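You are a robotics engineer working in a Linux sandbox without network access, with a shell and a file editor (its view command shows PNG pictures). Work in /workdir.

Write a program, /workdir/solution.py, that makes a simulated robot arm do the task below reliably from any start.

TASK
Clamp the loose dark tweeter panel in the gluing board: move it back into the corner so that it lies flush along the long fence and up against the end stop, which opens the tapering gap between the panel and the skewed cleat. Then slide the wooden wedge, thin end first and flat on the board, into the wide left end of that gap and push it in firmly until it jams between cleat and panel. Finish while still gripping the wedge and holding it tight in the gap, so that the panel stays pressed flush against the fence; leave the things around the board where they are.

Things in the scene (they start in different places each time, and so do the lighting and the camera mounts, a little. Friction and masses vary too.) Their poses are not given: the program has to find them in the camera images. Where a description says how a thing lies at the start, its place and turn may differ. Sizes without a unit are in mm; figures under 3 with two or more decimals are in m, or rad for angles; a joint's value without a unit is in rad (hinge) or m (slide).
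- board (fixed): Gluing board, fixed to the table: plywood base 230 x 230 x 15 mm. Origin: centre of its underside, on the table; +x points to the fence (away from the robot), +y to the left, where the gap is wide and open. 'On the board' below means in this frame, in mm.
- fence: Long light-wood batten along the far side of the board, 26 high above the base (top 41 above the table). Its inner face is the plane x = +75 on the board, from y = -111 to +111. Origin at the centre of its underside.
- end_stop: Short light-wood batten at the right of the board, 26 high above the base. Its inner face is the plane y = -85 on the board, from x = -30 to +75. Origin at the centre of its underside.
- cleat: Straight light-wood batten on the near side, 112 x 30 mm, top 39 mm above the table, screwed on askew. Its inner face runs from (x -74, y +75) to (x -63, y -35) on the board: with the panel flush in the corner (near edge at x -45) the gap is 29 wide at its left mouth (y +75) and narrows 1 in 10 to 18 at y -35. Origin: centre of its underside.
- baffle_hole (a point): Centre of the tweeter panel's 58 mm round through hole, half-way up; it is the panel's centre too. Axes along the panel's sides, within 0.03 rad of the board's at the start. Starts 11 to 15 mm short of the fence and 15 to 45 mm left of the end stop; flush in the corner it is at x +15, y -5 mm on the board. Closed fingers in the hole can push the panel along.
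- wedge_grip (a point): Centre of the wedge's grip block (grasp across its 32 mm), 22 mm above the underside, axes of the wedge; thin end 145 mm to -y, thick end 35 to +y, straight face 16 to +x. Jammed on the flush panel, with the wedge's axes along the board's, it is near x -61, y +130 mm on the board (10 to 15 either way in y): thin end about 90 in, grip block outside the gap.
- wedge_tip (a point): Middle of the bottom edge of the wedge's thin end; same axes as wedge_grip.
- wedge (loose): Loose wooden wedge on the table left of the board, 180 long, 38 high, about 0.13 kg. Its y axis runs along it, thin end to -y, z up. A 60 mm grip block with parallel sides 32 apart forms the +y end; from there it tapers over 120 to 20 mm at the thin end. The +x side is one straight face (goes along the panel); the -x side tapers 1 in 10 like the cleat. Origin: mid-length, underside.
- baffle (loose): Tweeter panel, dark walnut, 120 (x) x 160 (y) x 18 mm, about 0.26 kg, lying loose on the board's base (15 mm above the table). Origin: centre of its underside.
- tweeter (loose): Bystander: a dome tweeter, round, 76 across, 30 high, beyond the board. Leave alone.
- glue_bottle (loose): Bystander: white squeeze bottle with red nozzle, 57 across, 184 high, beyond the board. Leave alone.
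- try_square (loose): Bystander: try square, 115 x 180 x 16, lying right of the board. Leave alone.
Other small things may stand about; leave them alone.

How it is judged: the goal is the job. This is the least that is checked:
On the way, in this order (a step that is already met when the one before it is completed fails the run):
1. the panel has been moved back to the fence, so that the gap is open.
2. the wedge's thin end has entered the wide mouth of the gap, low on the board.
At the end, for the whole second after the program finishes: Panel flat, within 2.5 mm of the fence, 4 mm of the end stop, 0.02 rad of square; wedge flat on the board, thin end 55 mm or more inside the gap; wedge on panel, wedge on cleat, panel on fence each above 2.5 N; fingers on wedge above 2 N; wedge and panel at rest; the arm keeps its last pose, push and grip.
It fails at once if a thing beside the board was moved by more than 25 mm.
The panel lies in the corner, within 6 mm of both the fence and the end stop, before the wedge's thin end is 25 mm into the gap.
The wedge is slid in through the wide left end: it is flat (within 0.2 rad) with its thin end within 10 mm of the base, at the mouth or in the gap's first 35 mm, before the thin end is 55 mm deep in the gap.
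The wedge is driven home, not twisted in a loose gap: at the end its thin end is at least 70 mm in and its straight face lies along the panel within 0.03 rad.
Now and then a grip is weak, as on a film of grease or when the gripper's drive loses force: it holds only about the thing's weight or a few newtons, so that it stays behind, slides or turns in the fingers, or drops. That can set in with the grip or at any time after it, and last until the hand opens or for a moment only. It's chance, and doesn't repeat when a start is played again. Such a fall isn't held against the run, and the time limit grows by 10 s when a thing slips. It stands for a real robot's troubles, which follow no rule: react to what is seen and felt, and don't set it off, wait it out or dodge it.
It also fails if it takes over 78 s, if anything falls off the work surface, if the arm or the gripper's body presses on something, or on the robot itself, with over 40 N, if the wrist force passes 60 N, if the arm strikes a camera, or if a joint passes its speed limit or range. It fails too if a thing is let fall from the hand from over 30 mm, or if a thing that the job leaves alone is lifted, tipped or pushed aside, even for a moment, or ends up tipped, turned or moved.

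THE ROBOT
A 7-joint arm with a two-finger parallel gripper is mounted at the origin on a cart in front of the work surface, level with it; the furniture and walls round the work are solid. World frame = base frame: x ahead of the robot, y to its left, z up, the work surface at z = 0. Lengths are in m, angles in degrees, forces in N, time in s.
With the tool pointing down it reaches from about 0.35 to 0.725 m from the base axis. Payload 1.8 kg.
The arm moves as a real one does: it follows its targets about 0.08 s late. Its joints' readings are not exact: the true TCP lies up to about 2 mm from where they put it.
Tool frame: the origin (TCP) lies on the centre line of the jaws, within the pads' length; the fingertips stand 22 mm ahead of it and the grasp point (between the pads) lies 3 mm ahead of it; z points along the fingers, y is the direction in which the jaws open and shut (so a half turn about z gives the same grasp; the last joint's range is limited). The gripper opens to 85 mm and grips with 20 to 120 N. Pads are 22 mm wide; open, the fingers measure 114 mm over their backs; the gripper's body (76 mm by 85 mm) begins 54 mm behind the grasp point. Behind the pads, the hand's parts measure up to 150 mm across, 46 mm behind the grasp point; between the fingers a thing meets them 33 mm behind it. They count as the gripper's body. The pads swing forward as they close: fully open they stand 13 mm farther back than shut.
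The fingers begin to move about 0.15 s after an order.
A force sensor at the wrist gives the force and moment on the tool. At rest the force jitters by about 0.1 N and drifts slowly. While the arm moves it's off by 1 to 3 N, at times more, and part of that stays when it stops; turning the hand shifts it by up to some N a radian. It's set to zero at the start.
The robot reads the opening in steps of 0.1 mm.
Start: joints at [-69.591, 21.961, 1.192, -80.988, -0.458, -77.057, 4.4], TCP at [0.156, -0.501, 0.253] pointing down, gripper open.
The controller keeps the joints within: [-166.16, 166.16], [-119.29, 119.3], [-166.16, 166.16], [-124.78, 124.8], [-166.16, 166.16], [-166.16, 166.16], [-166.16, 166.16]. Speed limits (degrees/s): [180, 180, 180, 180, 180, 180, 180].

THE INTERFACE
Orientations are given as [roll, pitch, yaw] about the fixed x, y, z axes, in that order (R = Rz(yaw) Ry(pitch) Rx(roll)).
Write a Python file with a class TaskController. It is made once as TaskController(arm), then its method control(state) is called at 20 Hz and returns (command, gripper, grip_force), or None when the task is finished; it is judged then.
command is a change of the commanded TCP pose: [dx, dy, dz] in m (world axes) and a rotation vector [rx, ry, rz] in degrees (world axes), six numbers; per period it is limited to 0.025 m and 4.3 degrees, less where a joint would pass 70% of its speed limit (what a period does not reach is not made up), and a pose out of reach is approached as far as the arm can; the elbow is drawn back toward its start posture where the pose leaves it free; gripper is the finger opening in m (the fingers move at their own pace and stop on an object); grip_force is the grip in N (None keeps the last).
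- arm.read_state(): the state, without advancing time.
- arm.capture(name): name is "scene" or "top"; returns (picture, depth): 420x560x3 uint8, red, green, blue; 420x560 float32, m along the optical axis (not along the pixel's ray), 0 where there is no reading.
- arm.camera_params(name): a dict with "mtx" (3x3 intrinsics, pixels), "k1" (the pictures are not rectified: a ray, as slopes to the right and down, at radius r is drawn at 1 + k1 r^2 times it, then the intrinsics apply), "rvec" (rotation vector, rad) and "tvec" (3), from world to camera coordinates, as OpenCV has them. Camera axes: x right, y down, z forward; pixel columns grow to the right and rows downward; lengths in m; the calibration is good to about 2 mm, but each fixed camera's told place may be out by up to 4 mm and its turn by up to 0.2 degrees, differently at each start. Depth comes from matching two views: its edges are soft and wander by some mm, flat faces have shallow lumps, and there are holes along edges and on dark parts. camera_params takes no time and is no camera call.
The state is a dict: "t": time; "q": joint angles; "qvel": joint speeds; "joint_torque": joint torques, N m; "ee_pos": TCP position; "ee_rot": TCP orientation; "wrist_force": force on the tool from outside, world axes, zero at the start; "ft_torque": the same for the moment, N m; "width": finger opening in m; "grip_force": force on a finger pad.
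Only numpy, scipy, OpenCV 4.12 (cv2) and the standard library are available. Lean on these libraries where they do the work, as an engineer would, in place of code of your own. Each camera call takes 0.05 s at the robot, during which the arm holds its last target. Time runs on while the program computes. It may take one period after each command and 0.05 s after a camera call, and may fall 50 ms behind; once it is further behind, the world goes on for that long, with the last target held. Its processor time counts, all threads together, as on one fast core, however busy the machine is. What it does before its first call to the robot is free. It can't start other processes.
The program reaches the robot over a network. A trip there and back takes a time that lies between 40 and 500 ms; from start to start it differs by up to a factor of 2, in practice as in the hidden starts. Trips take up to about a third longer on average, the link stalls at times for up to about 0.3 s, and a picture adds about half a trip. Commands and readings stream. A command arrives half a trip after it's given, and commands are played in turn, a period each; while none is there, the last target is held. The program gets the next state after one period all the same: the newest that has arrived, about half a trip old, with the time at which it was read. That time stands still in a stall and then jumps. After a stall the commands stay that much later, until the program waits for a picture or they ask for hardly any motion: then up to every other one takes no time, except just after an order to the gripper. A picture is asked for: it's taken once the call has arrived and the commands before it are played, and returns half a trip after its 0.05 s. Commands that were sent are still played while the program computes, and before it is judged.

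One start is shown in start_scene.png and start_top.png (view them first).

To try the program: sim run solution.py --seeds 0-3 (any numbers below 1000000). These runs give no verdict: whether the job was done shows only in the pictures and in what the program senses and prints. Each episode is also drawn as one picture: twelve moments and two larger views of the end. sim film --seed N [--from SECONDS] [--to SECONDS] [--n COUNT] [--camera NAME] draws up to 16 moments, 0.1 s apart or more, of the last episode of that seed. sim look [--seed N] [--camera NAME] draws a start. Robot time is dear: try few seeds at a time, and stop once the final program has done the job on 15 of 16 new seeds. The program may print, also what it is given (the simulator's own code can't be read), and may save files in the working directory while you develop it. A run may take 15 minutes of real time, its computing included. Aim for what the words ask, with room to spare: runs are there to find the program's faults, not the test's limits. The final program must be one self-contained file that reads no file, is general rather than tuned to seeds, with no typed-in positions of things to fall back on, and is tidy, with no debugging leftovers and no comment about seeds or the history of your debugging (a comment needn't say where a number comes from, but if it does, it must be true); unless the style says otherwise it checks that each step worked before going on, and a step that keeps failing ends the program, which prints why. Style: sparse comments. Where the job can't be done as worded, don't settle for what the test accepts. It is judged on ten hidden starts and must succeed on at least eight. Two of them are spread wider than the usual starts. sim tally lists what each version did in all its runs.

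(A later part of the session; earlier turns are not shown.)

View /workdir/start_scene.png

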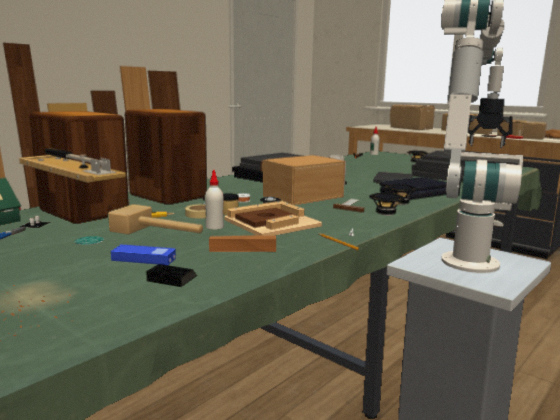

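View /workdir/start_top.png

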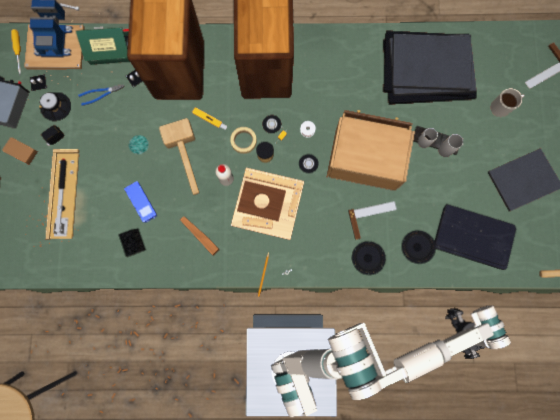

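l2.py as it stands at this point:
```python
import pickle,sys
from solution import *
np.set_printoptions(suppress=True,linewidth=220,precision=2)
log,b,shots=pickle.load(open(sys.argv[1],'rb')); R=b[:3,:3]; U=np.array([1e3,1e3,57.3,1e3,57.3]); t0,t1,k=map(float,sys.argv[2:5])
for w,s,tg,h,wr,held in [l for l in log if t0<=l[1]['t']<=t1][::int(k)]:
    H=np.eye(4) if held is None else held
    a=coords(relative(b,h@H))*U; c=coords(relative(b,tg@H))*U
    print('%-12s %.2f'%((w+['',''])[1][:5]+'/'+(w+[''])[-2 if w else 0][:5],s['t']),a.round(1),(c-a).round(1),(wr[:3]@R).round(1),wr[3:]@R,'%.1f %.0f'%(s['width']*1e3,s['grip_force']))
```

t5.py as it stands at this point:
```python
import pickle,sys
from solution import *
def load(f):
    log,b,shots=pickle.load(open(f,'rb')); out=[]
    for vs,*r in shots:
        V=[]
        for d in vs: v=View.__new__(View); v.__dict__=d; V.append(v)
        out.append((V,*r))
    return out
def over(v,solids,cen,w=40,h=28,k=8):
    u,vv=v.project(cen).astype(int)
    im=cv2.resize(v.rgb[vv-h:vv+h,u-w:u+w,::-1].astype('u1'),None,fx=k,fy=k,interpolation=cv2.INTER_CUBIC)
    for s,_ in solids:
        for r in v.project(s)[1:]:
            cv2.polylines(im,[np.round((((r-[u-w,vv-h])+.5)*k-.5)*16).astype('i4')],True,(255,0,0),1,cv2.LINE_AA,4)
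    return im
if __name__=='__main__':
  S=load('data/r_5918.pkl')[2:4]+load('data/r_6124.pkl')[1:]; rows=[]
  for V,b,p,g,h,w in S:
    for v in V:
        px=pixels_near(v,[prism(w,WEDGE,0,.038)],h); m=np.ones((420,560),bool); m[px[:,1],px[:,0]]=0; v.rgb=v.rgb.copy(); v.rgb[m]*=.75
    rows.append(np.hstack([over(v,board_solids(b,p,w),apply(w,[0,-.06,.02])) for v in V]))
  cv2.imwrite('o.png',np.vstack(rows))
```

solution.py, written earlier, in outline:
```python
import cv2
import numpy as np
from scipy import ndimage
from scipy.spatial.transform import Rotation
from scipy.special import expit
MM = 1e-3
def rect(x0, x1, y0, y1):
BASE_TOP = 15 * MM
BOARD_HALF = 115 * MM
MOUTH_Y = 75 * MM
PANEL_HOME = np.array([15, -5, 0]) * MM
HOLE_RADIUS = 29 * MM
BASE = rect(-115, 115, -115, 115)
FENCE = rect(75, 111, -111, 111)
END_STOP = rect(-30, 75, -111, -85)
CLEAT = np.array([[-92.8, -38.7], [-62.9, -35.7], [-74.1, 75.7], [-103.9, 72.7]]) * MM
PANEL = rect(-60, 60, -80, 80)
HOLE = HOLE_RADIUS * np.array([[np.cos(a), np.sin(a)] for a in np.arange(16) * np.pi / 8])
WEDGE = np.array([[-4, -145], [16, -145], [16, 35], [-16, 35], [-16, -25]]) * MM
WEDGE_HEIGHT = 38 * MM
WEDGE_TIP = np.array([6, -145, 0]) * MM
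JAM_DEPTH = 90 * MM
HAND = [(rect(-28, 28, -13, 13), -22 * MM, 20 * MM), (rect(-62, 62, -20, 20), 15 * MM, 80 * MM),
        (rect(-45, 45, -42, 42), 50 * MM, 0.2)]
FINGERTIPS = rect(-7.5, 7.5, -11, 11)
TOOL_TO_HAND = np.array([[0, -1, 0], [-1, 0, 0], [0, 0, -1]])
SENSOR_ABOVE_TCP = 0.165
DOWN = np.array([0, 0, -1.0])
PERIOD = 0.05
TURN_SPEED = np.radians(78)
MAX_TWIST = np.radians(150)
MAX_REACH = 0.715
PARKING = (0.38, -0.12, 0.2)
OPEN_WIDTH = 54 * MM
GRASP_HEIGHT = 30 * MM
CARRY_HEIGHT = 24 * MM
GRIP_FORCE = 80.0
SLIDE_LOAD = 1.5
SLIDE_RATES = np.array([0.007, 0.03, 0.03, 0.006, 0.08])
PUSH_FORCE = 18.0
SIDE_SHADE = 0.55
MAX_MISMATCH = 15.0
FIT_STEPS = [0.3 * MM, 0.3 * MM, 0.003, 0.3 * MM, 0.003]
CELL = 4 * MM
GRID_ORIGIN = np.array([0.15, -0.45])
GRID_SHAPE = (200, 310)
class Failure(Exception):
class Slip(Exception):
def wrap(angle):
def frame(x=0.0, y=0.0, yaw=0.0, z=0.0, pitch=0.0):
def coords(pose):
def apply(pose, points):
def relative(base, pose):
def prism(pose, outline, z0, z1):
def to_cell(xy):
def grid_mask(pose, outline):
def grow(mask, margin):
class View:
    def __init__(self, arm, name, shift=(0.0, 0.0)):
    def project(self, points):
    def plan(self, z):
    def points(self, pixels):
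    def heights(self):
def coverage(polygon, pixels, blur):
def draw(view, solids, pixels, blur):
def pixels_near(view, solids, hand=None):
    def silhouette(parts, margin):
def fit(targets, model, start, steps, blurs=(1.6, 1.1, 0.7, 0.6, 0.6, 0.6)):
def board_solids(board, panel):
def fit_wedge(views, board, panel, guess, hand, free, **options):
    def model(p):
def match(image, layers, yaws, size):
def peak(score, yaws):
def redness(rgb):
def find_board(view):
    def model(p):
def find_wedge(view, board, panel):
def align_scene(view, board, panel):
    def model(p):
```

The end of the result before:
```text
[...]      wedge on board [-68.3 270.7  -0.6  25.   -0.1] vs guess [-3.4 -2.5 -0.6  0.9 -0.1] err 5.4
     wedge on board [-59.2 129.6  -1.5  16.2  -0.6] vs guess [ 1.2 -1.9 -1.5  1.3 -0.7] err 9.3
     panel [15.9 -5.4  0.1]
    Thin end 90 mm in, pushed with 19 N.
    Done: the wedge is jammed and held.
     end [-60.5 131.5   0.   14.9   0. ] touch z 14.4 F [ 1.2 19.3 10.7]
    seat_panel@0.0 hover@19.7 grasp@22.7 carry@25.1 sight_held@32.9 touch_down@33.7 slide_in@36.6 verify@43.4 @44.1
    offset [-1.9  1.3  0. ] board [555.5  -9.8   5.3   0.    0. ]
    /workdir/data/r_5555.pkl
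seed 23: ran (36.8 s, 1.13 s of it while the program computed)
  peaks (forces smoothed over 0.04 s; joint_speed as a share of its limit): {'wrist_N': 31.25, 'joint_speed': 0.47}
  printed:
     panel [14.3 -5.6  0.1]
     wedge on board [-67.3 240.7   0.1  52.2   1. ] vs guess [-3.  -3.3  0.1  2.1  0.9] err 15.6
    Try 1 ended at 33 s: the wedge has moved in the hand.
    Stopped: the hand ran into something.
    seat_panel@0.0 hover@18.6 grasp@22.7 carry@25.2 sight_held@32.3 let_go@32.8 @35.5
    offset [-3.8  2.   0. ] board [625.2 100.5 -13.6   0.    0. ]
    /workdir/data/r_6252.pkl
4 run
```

```bash
cd /workdir; python3 l2.py data/r_5836.pkl 30.5 37.5 4;  python3 l2.py data/r_6252.pkl 32 36 2; cat > t7.py <<'E'
from t5 import *
S=load('data/r_5836.pkl')[:1]+load('data/r_6252.pkl')[:1]; rows=[]
for V,b,p,g,h,w in S:
    print([fit_wedge([v],b,p,w,h,3,blurs=(.6,))[1] for v in V])
    for v in V:
        px=pixels_near(v,[prism(w,WEDGE,0,.038)],h); m=np.ones((420,560),bool); m[px[:,1],px[:,0]]=0; v.rgb=v.rgb.copy(); v.rgb[m]*=.75
    rows.append(np.hstack([over(v,board_solids(b,p)+[(prism(w,WEDGE,0,.038),0)],apply(w,[0,-.06,.02]),70,50,6) for v in V]))
cv2.imwrite('o.png',np.vstack(rows))
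E
python3 t7.py; ls pics | tail -30
```

View /workdir/o.png

```text
sight/hold   30.54 [-64.6 274.7   0.1  51.1   0. ] [-0.9 -1.7 -0.1 -0.7 -0. ] [ 1.5  0.1 -1.6] [ 0.06  0.22 -0.01] 30.6 85
touch/move   31.18 [-68.4 270.3  -0.4  51.3   0. ] [-1.4 -3.1  0.1 -0.9 -0. ] [ 1.3  0.2 -1.7] [ 0.05  0.2  -0.02] 30.6 85
touch/move   31.38 [-69.  267.2  -0.4  51.1   0.1] [  0.6 -12.3   0.1  -0.8  -0.1] [ 1.6  0.5 -1.6] [ 0.03  0.27 -0.  ] 30.6 85
touch/move   31.57 [-66.4 253.2  -0.3  51.4   0. ] [ -0.2 -12.7   0.2  -1.   -0. ] [ 0.8  0.7 -0.6] [ 0.    0.12 -0.03] 30.6 85
touch/move   31.77 [-64.5 238.7  -0.2  51.4   0. ] [-1.2 -6.3  0.2 -1.1 -0. ] [ 1.4  0.8 -1.6] [-0.07  0.22 -0.01] 30.6 85
touch/move   31.98 [-61.9 228.3  -0.   51.7  -0.2] [-3.6  3.7  0.  -5.   0.2] [ 2.1 -0.3 -1.3] [ 0.04  0.27 -0.02] 30.6 85
touch/move   32.17 [-64.1 234.    0.3  48.8   0.2] [ -1.5  -2.   -0.3 -14.9  -0.2] [ 1.7 -0.4 -0.9] [ 0.15  0.26 -0.01] 30.6 85
touch/move   32.38 [-64.3 233.9   0.2  35.4   0.1] [ -1.2  -1.9  -0.2 -12.7  -0.1] [ 1.5 -0.2 -2. ] [ 0.11  0.22 -0.02] 30.6 85
touch/hold   32.58 [-63.2 231.1   0.2  26.4  -0.4] [-2.3  0.9 -0.2 -5.4  0.4] [0.7 2.6 7.4] [-1.14  0.23 -0.09] 30.6 86
touch/hold   32.77 [-63.2 231.5   0.2  24.8  -0.3] [-2.4  0.5 -0.2 -3.8  0.3] [0.7 2.2 5.8] [-0.94  0.16 -0.05] 30.6 85
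touch/hold   32.98 [-63.1 231.7   0.2  24.1  -0.3] [-2.5  0.3 -0.2 -3.1  0.3] [0.8 2.9 7.1] [-1.16  0.2  -0.1 ] 30.6 86
touch/move   33.17 [-63.3 231.7   0.3  23.6  -0.4] [-1.6  0.2 -0.2 -1.6  0.3] [0.2 3.  8.7] [-1.29  0.19 -0.16] 30.6 86
touch/hold   33.38 [-62.9 229.6   0.7  21.6  -0.5] [-2.7  2.4 -0.7 -0.6  0.5] [1.8 2.7 7.3] [-1.06  0.2  -0.03] 30.6 86
touch/hold   33.58 [-64.1 229.1   1.1  19.9  -0.5] [-1.5  2.9 -1.1  1.1  0.5] [1.1 1.6 6.2] [-0.95  0.15 -0.  ] 30.6 86
touch/hold   33.77 [-64.1 229.2   1.1  19.4  -0.5] [-1.5  2.8 -1.1  1.6  0.5] [1.4 2.2 7.5] [-1.07  0.18 -0.02] 30.6 86
touch/move   33.98 [-64.1 229.2   1.1  19.4  -0.5] [-1.   1.8 -0.7  1.1  0.3] [1.2 2.2 7.4] [-1.1   0.16 -0.01] 30.6 86
touch/hold   34.11 [-63.5 229.2   0.8  19.9  -0.5] [-2.1  2.8 -0.8  1.2  0.5] [2.5 1.6 6. ] [-0.95  0.22  0.08] 30.6 86
touch/hold   34.38 [-62.1 229.2   0.   20.8  -0.2] [-3.5  2.8 -0.   0.3  0.2] [3.2 0.5 5.4] [-0.91  0.07  0.28] 30.6 85
touch/hold   34.58 [-61.9 229.2  -0.1  21.   -0. ] [-3.7  2.8  0.1 -0.   0. ] [3.6 0.7 5.3] [-0.93  0.1   0.3 ] 30.6 85
touch/hold   34.77 [-61.9 229.2  -0.1  21.1  -0. ] [-3.7  2.8  0.1 -0.1  0. ] [3.5 0.7 5.3] [-0.95  0.12  0.29] 30.6 85
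touch/move   34.98 [-61.9 229.2  -0.1  21.1  -0. ] [-2.5  1.9  0.1 -0.   0. ] [3.5 0.6 5.4] [-0.95  0.12  0.29] 30.6 85
touch/hold   35.17 [-61.9 229.2  -0.1  21.   -0. ] [-3.7  2.8  0.1 -0.   0. ] [3.8 0.3 5.4] [-0.88  0.14  0.28] 30.6 85
touch/hold   35.30 [-63.7 228.9  -0.1  20.8  -0.1] [-1.8  3.1  0.1  0.2  0.1] [3.4 0.5 5.9] [-0.99  0.11  0.29] 30.6 86
touch/probe  35.58 [-63.7 228.9  -0.3  21.   -0.1] [-1.9  3.1  0.3 -0.9  0.1] [3.5 0.4 5.3] [-0.98  0.12  0.27] 30.6 86
touch/probe  35.77 [-64.  228.9  -0.2  20.9  -0.1] [-1.6  3.1  0.2 -1.9  0.1] [ 3.9 -0.1  5.1] [-0.93  0.15  0.29] 30.6 86
touch/probe  35.98 [-64.  229.   -0.2  20.5  -0.1] [-1.6  3.   0.2 -2.8  0.1] [3.5 0.1 6.3] [-1.06  0.14  0.24] 30.6 86
touch/hold   36.17 [-64.1 229.   -0.1  20.2  -0.2] [-1.5  3.   0.1 -3.4  0.2] [3.6 0.6 6.9] [-1.17  0.14  0.25] 30.6 86
move/move    36.38 [-59.7 232.    0.3  51.1   0. ] [-1.2  2.6  0.1 -2.8  0.2] [3.6 0.7 7.8] [-1.23  0.14  0.26] 30.6 86
move/move    36.58 [-59.9 232.1   0.4  50.8  -0. ] [ 0.3 -0.1 -0.1  0.3  0.1] [3.4 0.6 8.1] [-1.29  0.11  0.24] 30.6 86
probe/probe  36.77 [-60.  232.1   0.4  50.7  -0.1] [ 0.3 -0.1 -0.1 -0.9  0.1] [3.5 1.  8.3] [-1.28  0.11  0.26] 30.6 86
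hold/hold    36.98 [-60.1 232.    0.4  51.1  -0.1] [ 0.4  0.  -0.1 -3.8  0.1] [3.5 1.2 7.2] [-1.2   0.14  0.24] 30.6 86
hold/hold    37.17 [-60.1 232.    0.4  51.1  -0.1] [ 0.4  0.  -0.1 -3.7  0.1] [3.2 0.9 7.2] [-1.18  0.11  0.24] 30.6 86
move/move    37.38 [-64.7 237.4  -1.5  48.2   1.5] [ 5.  -5.4  1.8 -0.  -1.4] [ 1.7  1.1 -0.8] [-0.12  0.3  -0.02] 37.7 0
move/move    32.03 [-72.  246.8   2.3  53.1   0.3] [ 4.4 -3.2 -1.4 -2.  -0.3] [-0.  -2.  -0.7] [ 0.41  0.01 -0.09] 30.7 81
move/move    32.13 [-69.  245.8   1.2  52.4   0.2] [ 3.  -2.7 -1.  -1.4 -0.2] [ 0.5 -1.6 -0.4] [ 0.33  0.08 -0.09] 30.7 81
move/move    32.23 [-66.5 244.5   0.4  52.1   0.2] [ 1.  -1.5 -0.4 -1.  -0.2] [-0.2 -2.1 -1.4] [ 0.41 -0.03 -0.08] 30.7 81
sight/hold   32.33 [-64.9 243.6  -0.   51.8   0.1] [-0.6 -0.6  0.  -0.7 -0.1] [ 0.6 -2.7 -0.8] [ 0.52  0.1  -0.09] 30.7 81
sight/hold   32.43 [-64.7 243.7  -0.1  51.1   0.1] [-0.8 -0.7  0.1  0.  -0.1] [ 0.4 -2.6 -1.2] [ 0.51  0.06 -0.1 ] 30.7 81
move/move    32.77 [-64.3 244.7  -0.   80.9   0.2] [-1.  -0.9  0.   0.8 -0. ] [ 0.5 -2.7 -0.8] [ 0.52  0.07 -0.1 ] 30.7 81
move/move    33.01 [-64.7 244.2  -0.   82.    0.2] [ 0.2  0.4 -0.  -0.9  0. ] [ 0.4 -2.9 -0.8] [ 0.55  0.06 -0.09] 30.7 81
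hold/hold    33.11 [-64.7 244.5  -0.   81.7   0.2] [ 0.3  0.2 -0.  -0.8  0. ] [ 0.4 -3.1 -1. ] [ 0.57  0.07 -0.11] 30.7 81
hold/hold    33.21 [-64.4 244.8  -0.   81.2   0.2] [ 0.1 -0.1 -0.  -0.3  0. ] [ 0.5 -2.9 -1.2] [ 0.56  0.09 -0.1 ] 30.7 81
probe/probe  33.31 [-64.  244.8  -0.1  80.9   0.2] [-0.3 -0.1  0.  -2.5  0. ] [ 0.6 -3.  -1.2] [ 0.55  0.1  -0.08] 30.7 81
probe/probe  33.41 [-62.9 245.1  -0.   81.    0.3] [-1.4 -0.4  0.  -5.1 -0.1] [ 0.4 -2.6 -0.6] [ 0.52  0.05 -0.08] 30.7 81
probe/probe  33.51 [-63.4 245.2  -0.1  78.7   0.4] [-1.  -0.5  0.1 -5.2 -0.1] [ 0.5 -2.8 -0.6] [ 0.52  0.1  -0.1 ] 30.7 81
probe/probe  33.61 [-63.1 245.1  -0.1  76.8   0.4] [-1.2 -0.4  0.  -5.8 -0.1] [ 0.5 -2.2 -0.6] [ 0.43  0.07 -0.09] 30.7 81
probe/probe  33.71 [-63.2 245.2  -0.1  74.8   0.4] [-1.1 -0.5  0.  -6.3 -0.2] [ 0.4 -2.6 -0.9] [ 0.5   0.07 -0.1 ] 30.7 81
probe/probe  33.81 [-63.2 245.3  -0.1  73.    0.4] [-1.1 -0.6  0.  -7.  -0.2] [ 0.4 -2.8 -1. ] [ 0.54  0.07 -0.08] 30.7 81
probe/probe  33.91 [-63.1 245.5  -0.   71.1   0.5] [-1.2 -0.8  0.  -7.6 -0.2] [ 0.4 -2.5 -0.6] [ 0.46  0.07 -0.08] 30.7 81
probe/probe  34.01 [-63.3 245.3  -0.1  67.7   0.4] [-1.  -0.6  0.  -6.8 -0.2] [ 0.6 -2.5 -0.8] [ 0.49  0.09 -0.08] 30.7 81
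probe/probe  34.10 [-63.5 245.3  -0.   64.6   0.4] [-0.8 -0.6  0.  -6.1 -0.1] [ 0.4 -2.7 -0.8] [ 0.52  0.06 -0.09] 30.7 81
probe/probe  34.21 [-63.5 245.1  -0.   61.2   0.3] [-0.8 -0.4  0.  -5.3 -0.1] [ 0.5 -2.3 -1.1] [ 0.45  0.07 -0.09] 30.7 81
probe/probe  34.31 [-63.6 245.1  -0.   58.4   0.3] [-0.7 -0.4  0.  -4.9 -0.1] [ 0.5 -2.7 -0.6] [ 0.51  0.09 -0.09] 30.7 81
probe/probe  34.41 [-63.6 244.9   0.3  57.2   0.2] [-0.7 -0.2 -0.4 -6.3  0. ] [ 0.4 -2.7  3.3] [ 0.53  0.09 -0.09] 30.7 83
probe/hold   34.51 [-63.7 245.2   0.   56.6   0. ] [-0.6 -0.5 -0.1 -5.7  0.2] [-1.2 -3.9  9.3] [ 0.44 -0.1  -0.19] 30.7 87
probe/hold   34.61 [-63.6 245.2   0.2  56.4  -0.1] [-0.7 -0.5 -0.2 -5.5  0.3] [-2.8 -5.4 13. ] [ 0.55 -0.2  -0.13] 30.7 90
hold/hold    34.71 [-63.5 245.3   0.2  56.3  -0.1] [-0.8 -0.6 -0.2 -5.4  0.4] [-3.9 -5.8 15.2] [ 0.54 -0.27 -0.14] 30.7 91
hold/hold    34.81 [-63.5 245.3   0.2  56.2  -0.1] [-0.8 -0.6 -0.2 -5.3  0.4] [-4.8 -6.1 17.4] [ 0.53 -0.31 -0.13] 30.7 93
hold/hold    34.91 [-65.8 245.7   0.   55.6  -0.1] [ 1.5 -1.  -0.  -4.7  0.3] [-9.2 -9.6 20.7] [ 0.41 -0.14 -0.21] 37.9 15
hold/hold    35.01 [-72.5 246.1  -0.2  54.   -0.1] [ 8.2 -1.4  0.1 -3.1  0.4] [-17.4 -14.3  22.5] [ 0.27 -0.44 -0.35] 52.5 20
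move/move    35.11 [-73.2 246.1  -0.1  53.8  -0.2] [ 8.9 -1.4  0.  -1.9  0.5] [-16.8 -14.3  22.9] [ 0.33 -0.39 -0.35] 53.9 19
move/move    35.21 [-73.2 246.1  -0.1  53.8  -0.2] [ 8.9 -1.4  0.   4.8  0.5] [-16.5 -14.2  22.2] [ 0.32 -0.35 -0.35] 53.9 19
move/move    35.31 [-73.4 246.   -0.   54.1  -0.2] [ 9.1 -1.3  0.  16.6  0.5] [-11.8 -11.1  13.2] [ 0.35 -0.14 -0.27] 53.9 14
move/move    35.41 [-73.8 245.7   0.   55.3  -0.3] [0. 0. 0. 0. 0.] [-1.5 -3.7 -4.4] [ 0.35  0.3  -0.13] 54.0 1
[np.float64(4.8801503299524445), np.float64(14.108485791633724)]
[np.float64(6.2650587902154165), np.float64(15.31823448296025)]
film_15_1.png
film_16_1.png
film_20_11.png
film_20_12.png
film_20_13.png
film_20_14.png
film_21_12.png
film_22_11.png
film_23_15.png
film_27_20.png
film_27_21.png
film_27_22.png
film_27_23.png
look_1.png
look_10.png
look_11.png
look_12.png
look_13.png
look_14.png
look_15.png
look_16.png
look_2.png
look_3.png
look_4.png
look_5.png
look_6.png
look_7.png
look_8.png
look_9.png
part_0_15.png
```

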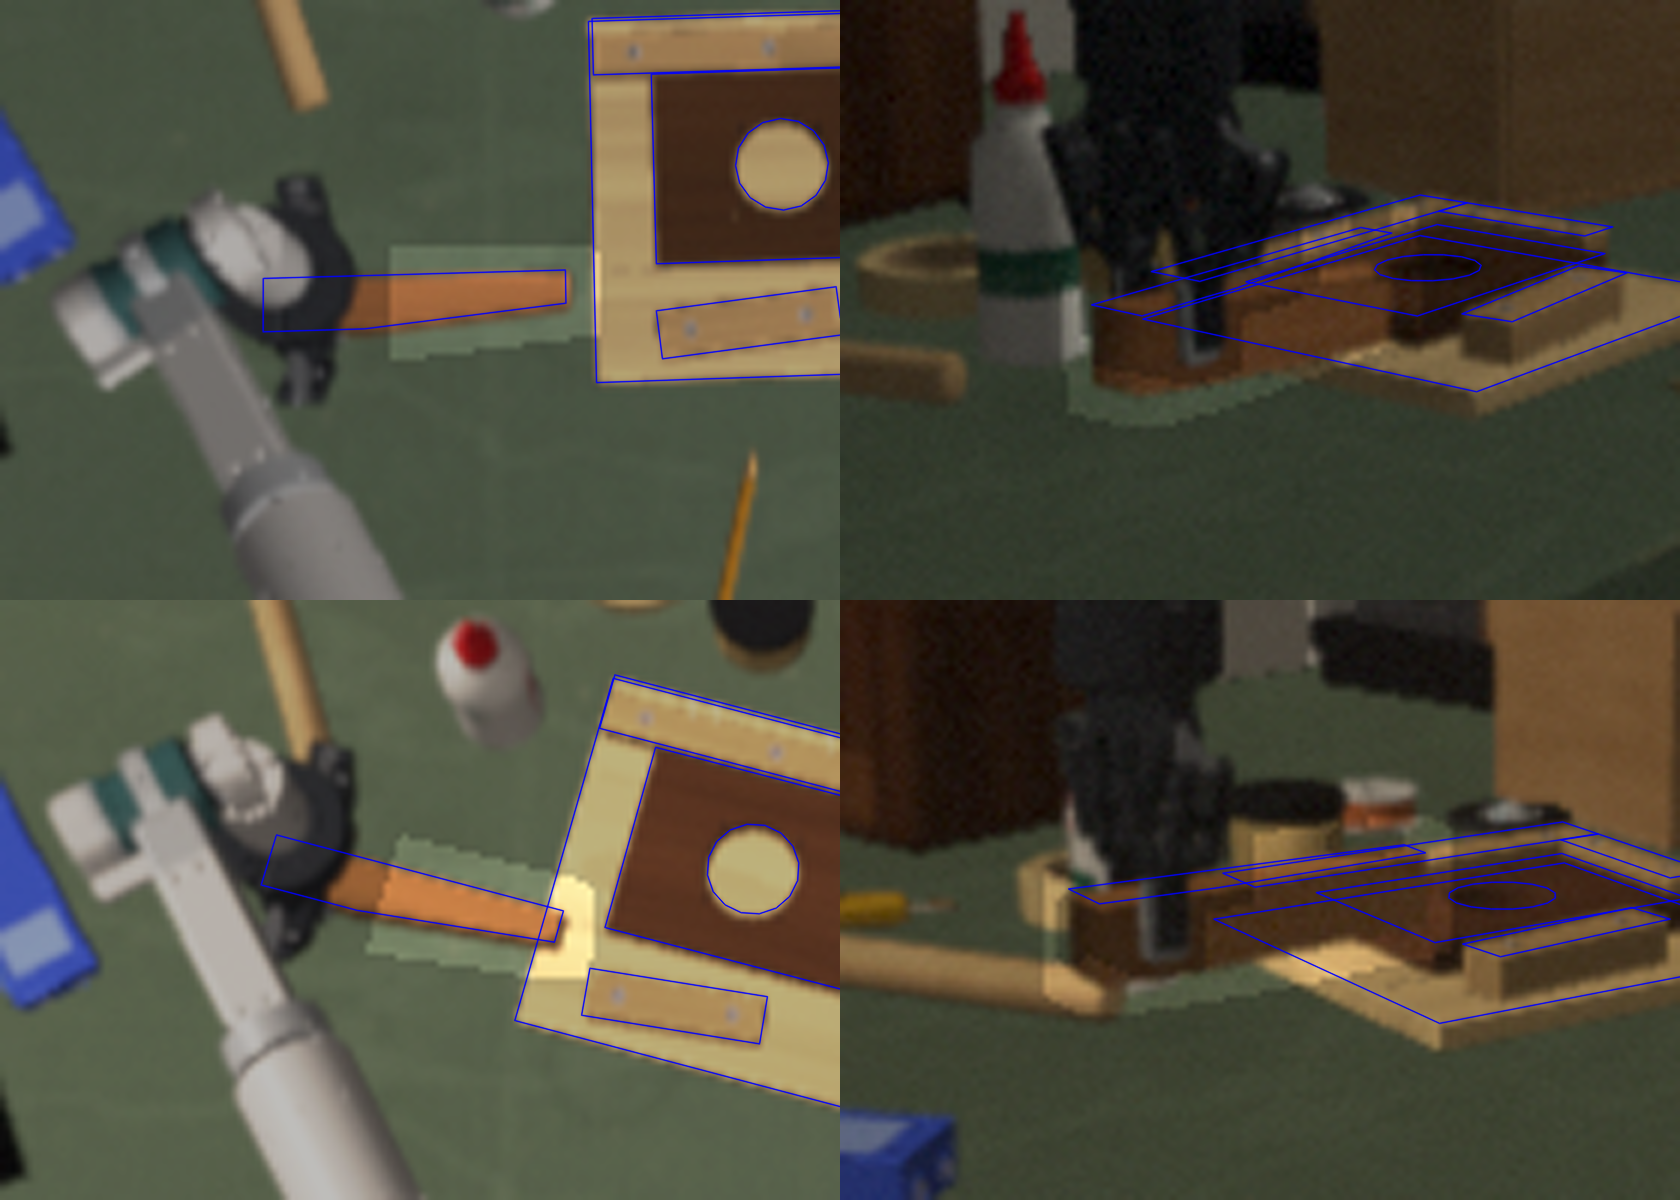

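```bash
cd /workdir; sim film --seed 20 --from 31.0 --to 32.6 --n 6; cat > t8.py <<'E'
import pickle
from solution import *
class A:
    def __init__(s,d): s.d=d
    def capture(s,n): return s.d[n][0]
    def camera_params(s,n): return s.d[n+'_p']
ims=[]
for f in ('g01','g10'):
  v=View(A(pickle.load(open('data/%s.pkl'%f,'rb'))),'top'); b,p=find_board(v); w=find_wedge(v,b,p); S=Surroundings(v,b,w)
  b=frame(.6252,.1005,np.radians(-13.6)); k=6
  for im in (cv2.applyColorMap(np.clip(S.height/.06*255,0,255).astype('u1'),cv2.COLORMAP_JET), v.plan(.025)[...,::-1].astype('u1')):
    im=cv2.resize(im,None,fx=k,fy=k,interpolation=0)
    for pose,o,c in [(b,BASE,(255,255,255))]+[(b@lane(d,0),o,c) for d,c in((-.012,(255,255,255)),(.03,(255,0,255))) for o in (WEDGE,rect(-28,28,-13,13))]:
        cv2.polylines(im,[((to_cell(prism(pose,o,0,0)[0])[:,::-1]+.5)*k).astype('i4')],True,c)
    ims.append(im[85*k:150*k,150*k:230*k][::-1,::-1])
cv2.imwrite('o.png',np.hstack(ims))
E
python3 t8.py; ls -t pics | head -2; sim tally
```

View /workdir/o.png

```text
picture: /workdir/pics/part_1_20.png
part_1_20.png
film_27_23.png
version 1, grab.py: 4 runs, on seeds 0-3; peak wrist force 0 N, highest fall 0 mm, largest shift of a thing to be left alone 0 mm
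version 2, grab.py: 10 runs, on seeds 6-15; peak wrist force 0 N, highest fall 0 mm, largest shift of a thing to be left alone 0 mm
version 3, e1.py: 1 runs, on seeds 1; peak wrist force 11 N, highest fall 0 mm, largest shift of a thing to be left alone 0 mm
version 4, dev.py: 1 runs, on seeds 1; peak wrist force 17 N, highest fall 0 mm, largest shift of a thing to be left alone 0 mm
version 5, dev.py: 4 runs, on seeds 11-14; peak wrist force 21 N, highest fall 0 mm, largest shift of a thing to be left alone 0 mm
version 6, dev_carry.py: 1 runs, on seeds 12; peak wrist force 19 N, highest fall 10 mm, largest shift of a thing to be left alone 0 mm
version 7, dev_mouth.py: 1 runs, on seeds 11; peak wrist force 19 N, highest fall 0 mm, largest shift of a thing to be left alone 0 mm
version 8, dev_jam.py: 1 runs, on seeds 15; peak wrist force 25 N, highest fall 0 mm, largest shift of a thing to be left alone 0 mm
version 9, dev.py: 4 runs, on seeds 20-23; peak wrist force 31 N, highest fall 7 mm, largest shift of a thing to be left alone 0 mm
The program as it stands hasn't run.
```

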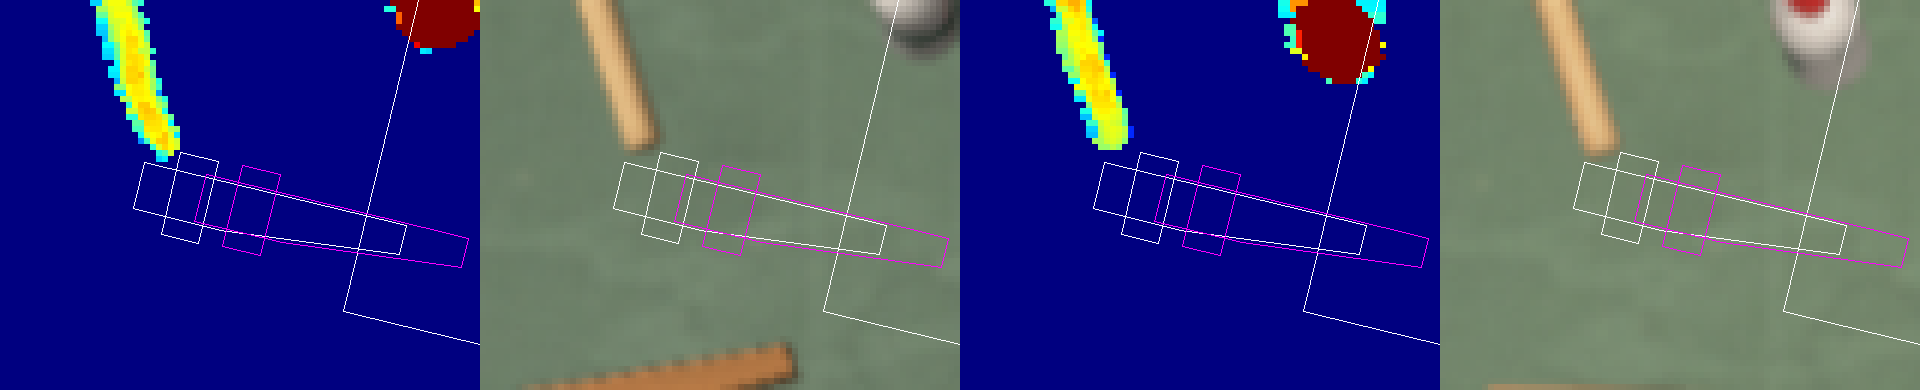

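View /workdir/pics/part_1_20.png

```bash
cd /workdir; sim look --seed 20 --camera top; python3 l2.py data/r_5836.pkl 23 24 20; python3 l2.py data/r_6252.pkl 25.2 25.4 20; python3 l2.py data/r_5555.pkl 25 44 8
```

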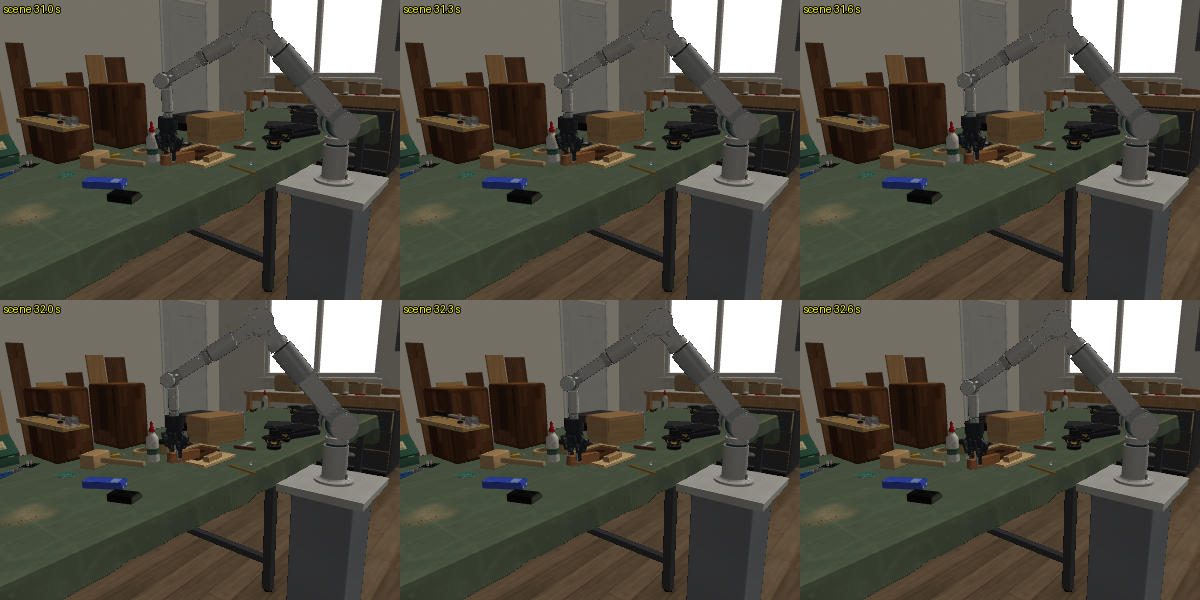

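```text
picture: /workdir/pics/look_17.png
settl/hold   23.04 [-74.5 237.5 114.8  32.8   0. ] [-1.5 -0.   0.  -1.8 -0. ] [-3.3 -6.4 -0.2] [ 0.99 -0.52 -0.11] 54.0 0
move/move    25.23 [-158.   165.   132.4    0.     0. ] [ 0.6  0.5 -0.   1.6 -0.2] [-8.   1.5  0.1] [-0.29 -1.36  0.19] 30.7 81
hold/hold    25.04 [-110.3  312.9  163.3   31.4   -0.1] [-1.2 -0.4 -0.5 -0.4  0.1] [3.1 1.1 6.6] [-0.14  0.5  -0.11] 30.7 82
move/move    25.44 [-114.8  310.7  162.4    1.2    0.4] [ 3.3  1.5  0.4 15.7 -0.3] [ 2.3  2.2 -1.8] [-0.34  0.37 -0.09] 30.7 81
hold/hold    25.84 [-111.8  312.6  162.8   23.5    0. ] [ 0.3 -0.1 -0.1  0.5 -0. ] [ 3.1  1.1 -1. ] [-0.21  0.45 -0.11] 30.7 81
move/move    26.24 [-111.5  313.   162.8   24.     0. ] [ 0.  -0.4 -0.1  0.  -0. ] [ 3.   0.8 -1. ] [-0.18  0.46 -0.12] 30.7 81
move/move    26.64 [-111.6  313.4  162.8   24.1    0. ] [-0.4  0.  -0.1 -0.1 -0. ] [ 3.3  0.8 -1. ] [-0.17  0.49 -0.12] 30.7 81
move/move    27.04 [-112.4  314.8  162.7   24.2    0. ] [-0.8  0.5 -0.2 -0.2 -0. ] [ 3.   0.8 -1.4] [-0.18  0.44 -0.1 ] 30.7 81
move/move    27.44 [-113.8  317.   162.1   24.2    0. ] [-0.9  0.7 -0.6 -0.2 -0. ] [ 3.   0.8 -1.2] [-0.18  0.43 -0.1 ] 30.7 81
move/move    27.84 [-115.1  319.8  160.5   24.8   -0.1] [-1.1  0.4 -1.3 -0.8  0.1] [ 3.   0.7 -1.5] [-0.16  0.44 -0.11] 30.7 81
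move/move    28.24 [-116.   322.4  157.1   25.    -0.1] [-1.  -0.2 -2.3 -1.   0.1] [ 2.9  0.8 -0.5] [-0.17  0.44 -0.11] 30.7 81
move/move    28.64 [-116.8  323.5  151.4   24.1   -0. ] [-0.  -0.4 -3.5 -0.1  0. ] [ 2.8  0.4 -1.4] [-0.11  0.43 -0.1 ] 30.7 81
move/move    29.04 [-116.1  323.7  142.8   24.1   -0. ] [ 0.7 -1.1 -4.8 -0.1  0. ] [ 2.7  0.3 -1.1] [-0.09  0.43 -0.1 ] 30.7 81
move/move    29.44 [-113.8  322.3  131.    24.    -0. ] [ 1.5 -2.1 -6.1 -0.   0. ] [ 2.6 -0.  -1.5] [-0.04  0.41 -0.1 ] 30.7 80
move/move    29.84 [-110.   319.1  116.    24.     0. ] [ 2.3 -3.1 -7.1 -0.  -0. ] [ 2.4 -0.5 -2. ] [ 0.04  0.41 -0.08] 30.7 80
move/move    30.24 [-104.6  314.1   98.6   24.     0. ] [ 3.  -3.9 -8.   0.  -0. ] [ 1.5 -1.3 -1.4] [ 0.2   0.28 -0.08] 30.7 80
move/move    30.64 [-98.  307.8  79.6  23.9   0.1] [ 3.5 -4.6 -8.4  0.1 -0.1] [ 1.7 -1.  -1.2] [ 0.17  0.29 -0.06] 30.7 80
move/move    31.04 [-90.7 300.5  60.   23.9   0.1] [ 3.6 -5.  -8.2  0.1 -0.1] [ 1.8 -1.1 -1.6] [ 0.22  0.33 -0.04] 30.7 80
move/move    31.44 [-83.4 293.4  41.2  23.9   0.1] [ 3.6 -5.4 -7.5  0.1 -0.1] [ 0.6 -1.1 -0.9] [ 0.22  0.13 -0.01] 30.7 80
move/move    31.84 [-77.  287.6  24.7  23.8   0.1] [ 3.6 -6.2 -6.2  0.2 -0.1] [ 0.3 -0.9 -1.5] [ 0.19  0.06 -0.01] 30.7 80
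move/move    32.24 [-71.4 281.7  11.5  23.9   0.1] [ 2.7 -5.3 -4.2  0.1 -0.1] [ 0.1 -0.7 -1.3] [ 0.2   0.02 -0.01] 30.7 80
move/move    32.64 [-67.2 275.2   2.7  23.3  -0. ] [ 1.2 -1.7 -1.6  0.7  0. ] [-0.5 -0.4 -0.8] [ 0.14 -0.08 -0.01] 30.7 80
sight/hold   33.04 [-63.2 274.8   0.   24.5   0.1] [-2.3 -1.8 -0.  -0.5 -0.1] [-0.4 -0.2 -1.4] [ 0.11 -0.06 -0.01] 30.7 80
touch/move   33.70 [-68.2 271.5  -0.6  24.1   0. ] [-0.5 -0.6  0.  -0.1 -0. ] [-0.4  0.1 -1.1] [ 0.06 -0.07 -0.01] 30.7 80
touch/move   34.26 [-68.  262.3  -0.2  24.2  -0.1] [  1.2 -14.5  -0.   -0.2   0.1] [ 0.4 -0.1 -1.4] [ 0.07  0.05 -0.  ] 30.7 81
touch/move   34.66 [-64.4 231.8  -0.3  24.2  -0.1] [-1.1  0.2  0.3 -0.7  0.1] [-0.  -0.2 -1.2] [ 0.06 -0.01 -0.02] 30.7 81
touch/hold   35.06 [-65.5 233.1   0.2  21.    0. ] [ 0.  -1.1 -0.2  0.  -0. ] [-0.1  0.2 -1.4] [ 0.06 -0.03 -0.01] 30.7 81
touch/probe  35.46 [-65.4 232.6   0.1  20.    0. ] [-0.1 -0.6 -0.1 -1.1 -0. ] [-0.2  0.3 -1.2] [ 0.03 -0.03 -0.02] 30.7 81
touch/probe  35.86 [-65.3 232.5   0.1  17.7   0. ] [-0.2 -0.5 -0.1 -1.2 -0. ] [-0.3  0.1 -1.3] [ 0.06 -0.05 -0.  ] 30.7 81
touch/probe  36.26 [-65.3 232.5   0.1  15.3   0. ] [-0.2 -0.5 -0.1 -1.2 -0. ] [-0.2  0.1 -1.1] [ 0.05 -0.03 -0.  ] 30.7 81
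slide/slide  36.66 [-66.2 232.5   0.5  14.3  -0.1] [ 0.8 -2.9 -0.5  1.1  0.2] [-0.1  0.1  0.8] [-0.17 -0.04 -0.01] 30.7 81
slide/slide  37.06 [-65.2 226.6  -0.   15.2   0. ] [-0.1 -3.4 -0.2 -0.  -0.1] [-0.1  0.5 -0.7] [-0.01 -0.03  0.  ] 30.7 81
slide/slide  37.46 [-65.1 220.2  -0.1  15.   -0. ] [-0.4 -3.4 -0.  -0.3 -0. ] [-0.1  0.6 -0.8] [-0.02 -0.01 -0.  ] 30.7 81
slide/slide  37.86 [-65.1 214.3  -0.   14.9   0. ] [-0.1 -3.9 -0.1 -0.3 -0. ] [ 0.1  1.  -0. ] [-0.11  0.03  0.01] 30.7 81
slide/slide  38.26 [-64.8 207.5  -0.   14.8   0. ] [-0.1 -5.9 -0.1 -0.2 -0. ] [-0.4  1.3  0.9] [-0.18 -0.05 -0.  ] 30.7 81
slide/slide  38.66 [-64.3 196.   -0.1  14.8  -0. ] [ 0.  -5.6 -0.  -0.1  0. ] [-0.1  0.7  0.6] [-0.07 -0.01 -0.01] 30.7 81
slide/slide  39.06 [-63.9 185.   -0.2  14.9   0. ] [ 0.1 -5.8  0.2 -0.1 -0. ] [0.1 1.  0.7] [-0.1   0.05 -0.02] 30.7 81
slide/slide  39.46 [-63.2 173.8  -0.1  14.9  -0. ] [ 0.1 -5.8  0.1 -0.1 -0. ] [-0.9  0.9  0.4] [-0.06 -0.1   0.  ] 30.7 81
slide/slide  39.86 [-62.7 162.6   0.1  15.    0. ] [-0.  -5.8 -0.  -0.2 -0. ] [-0.6  0.6  0.7] [-0.   -0.07 -0.03] 30.7 81
slide/slide  40.26 [-62.3 151.7   0.1  15.    0. ] [-0.2 -6.1 -0.1 -0.3 -0. ] [-0.2  1.2  1.8] [-0.02 -0.    0.  ] 30.7 81
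slide/slide  40.66 [-61.6 140.9   0.3  15.    0. ] [-0.8 -5.9 -0.3 -0.5 -0.1] [-0.4  2.1  3.4] [-0.06 -0.06  0.01] 30.7 81
slide/slide  41.06 [-60.9 134.2   0.3  15.    0.1] [-1.  -5.6 -0.2 -0.6 -0.4] [2.5 4.4 4.1] [-0.08 -0.    0.05] 30.7 81
slide/slide  41.46 [-60.6 132.5   0.2  15.   -0. ] [ -0.3 -10.3  -0.1  -0.7  -1. ] [2.3 6.2 3.6] [0.01 0.03 0.01] 30.7 81
slide/slide  41.86 [-60.5 132.1   0.1  15.   -0. ] [  0.5 -16.3  -0.1  -1.2  -1.6] [1.9 8.5 3.4] [ 0.05  0.13 -0.  ] 30.7 81
slide/slide  42.26 [-60.5 131.9   0.1  15.   -0. ] [  1.1 -22.5   0.   -1.4  -2.2] [ 1.1 11.8  6.8] [0.09 0.24 0.08] 30.7 82
slide/slide  42.66 [-60.5 131.7   0.1  14.9  -0. ] [  1.4 -28.5   0.2  -1.1  -2.8] [ 0.5 15.   9.1] [0.11 0.34 0.14] 30.7 82
slide/slide  43.06 [-60.5 131.6   0.1  14.9  -0. ] [  1.7 -31.2   0.3  -0.7  -3.1] [ 0.5 17.4  9.3] [0.1  0.37 0.16] 30.7 82
hold/hold    44.00 [-60.5 131.5   0.   14.9   0. ] [  1.9 -31.2   0.5  -0.5  -3.2] [ 0.8 19.1  9.7] [0.07 0.39 0.19] 30.7 82
```

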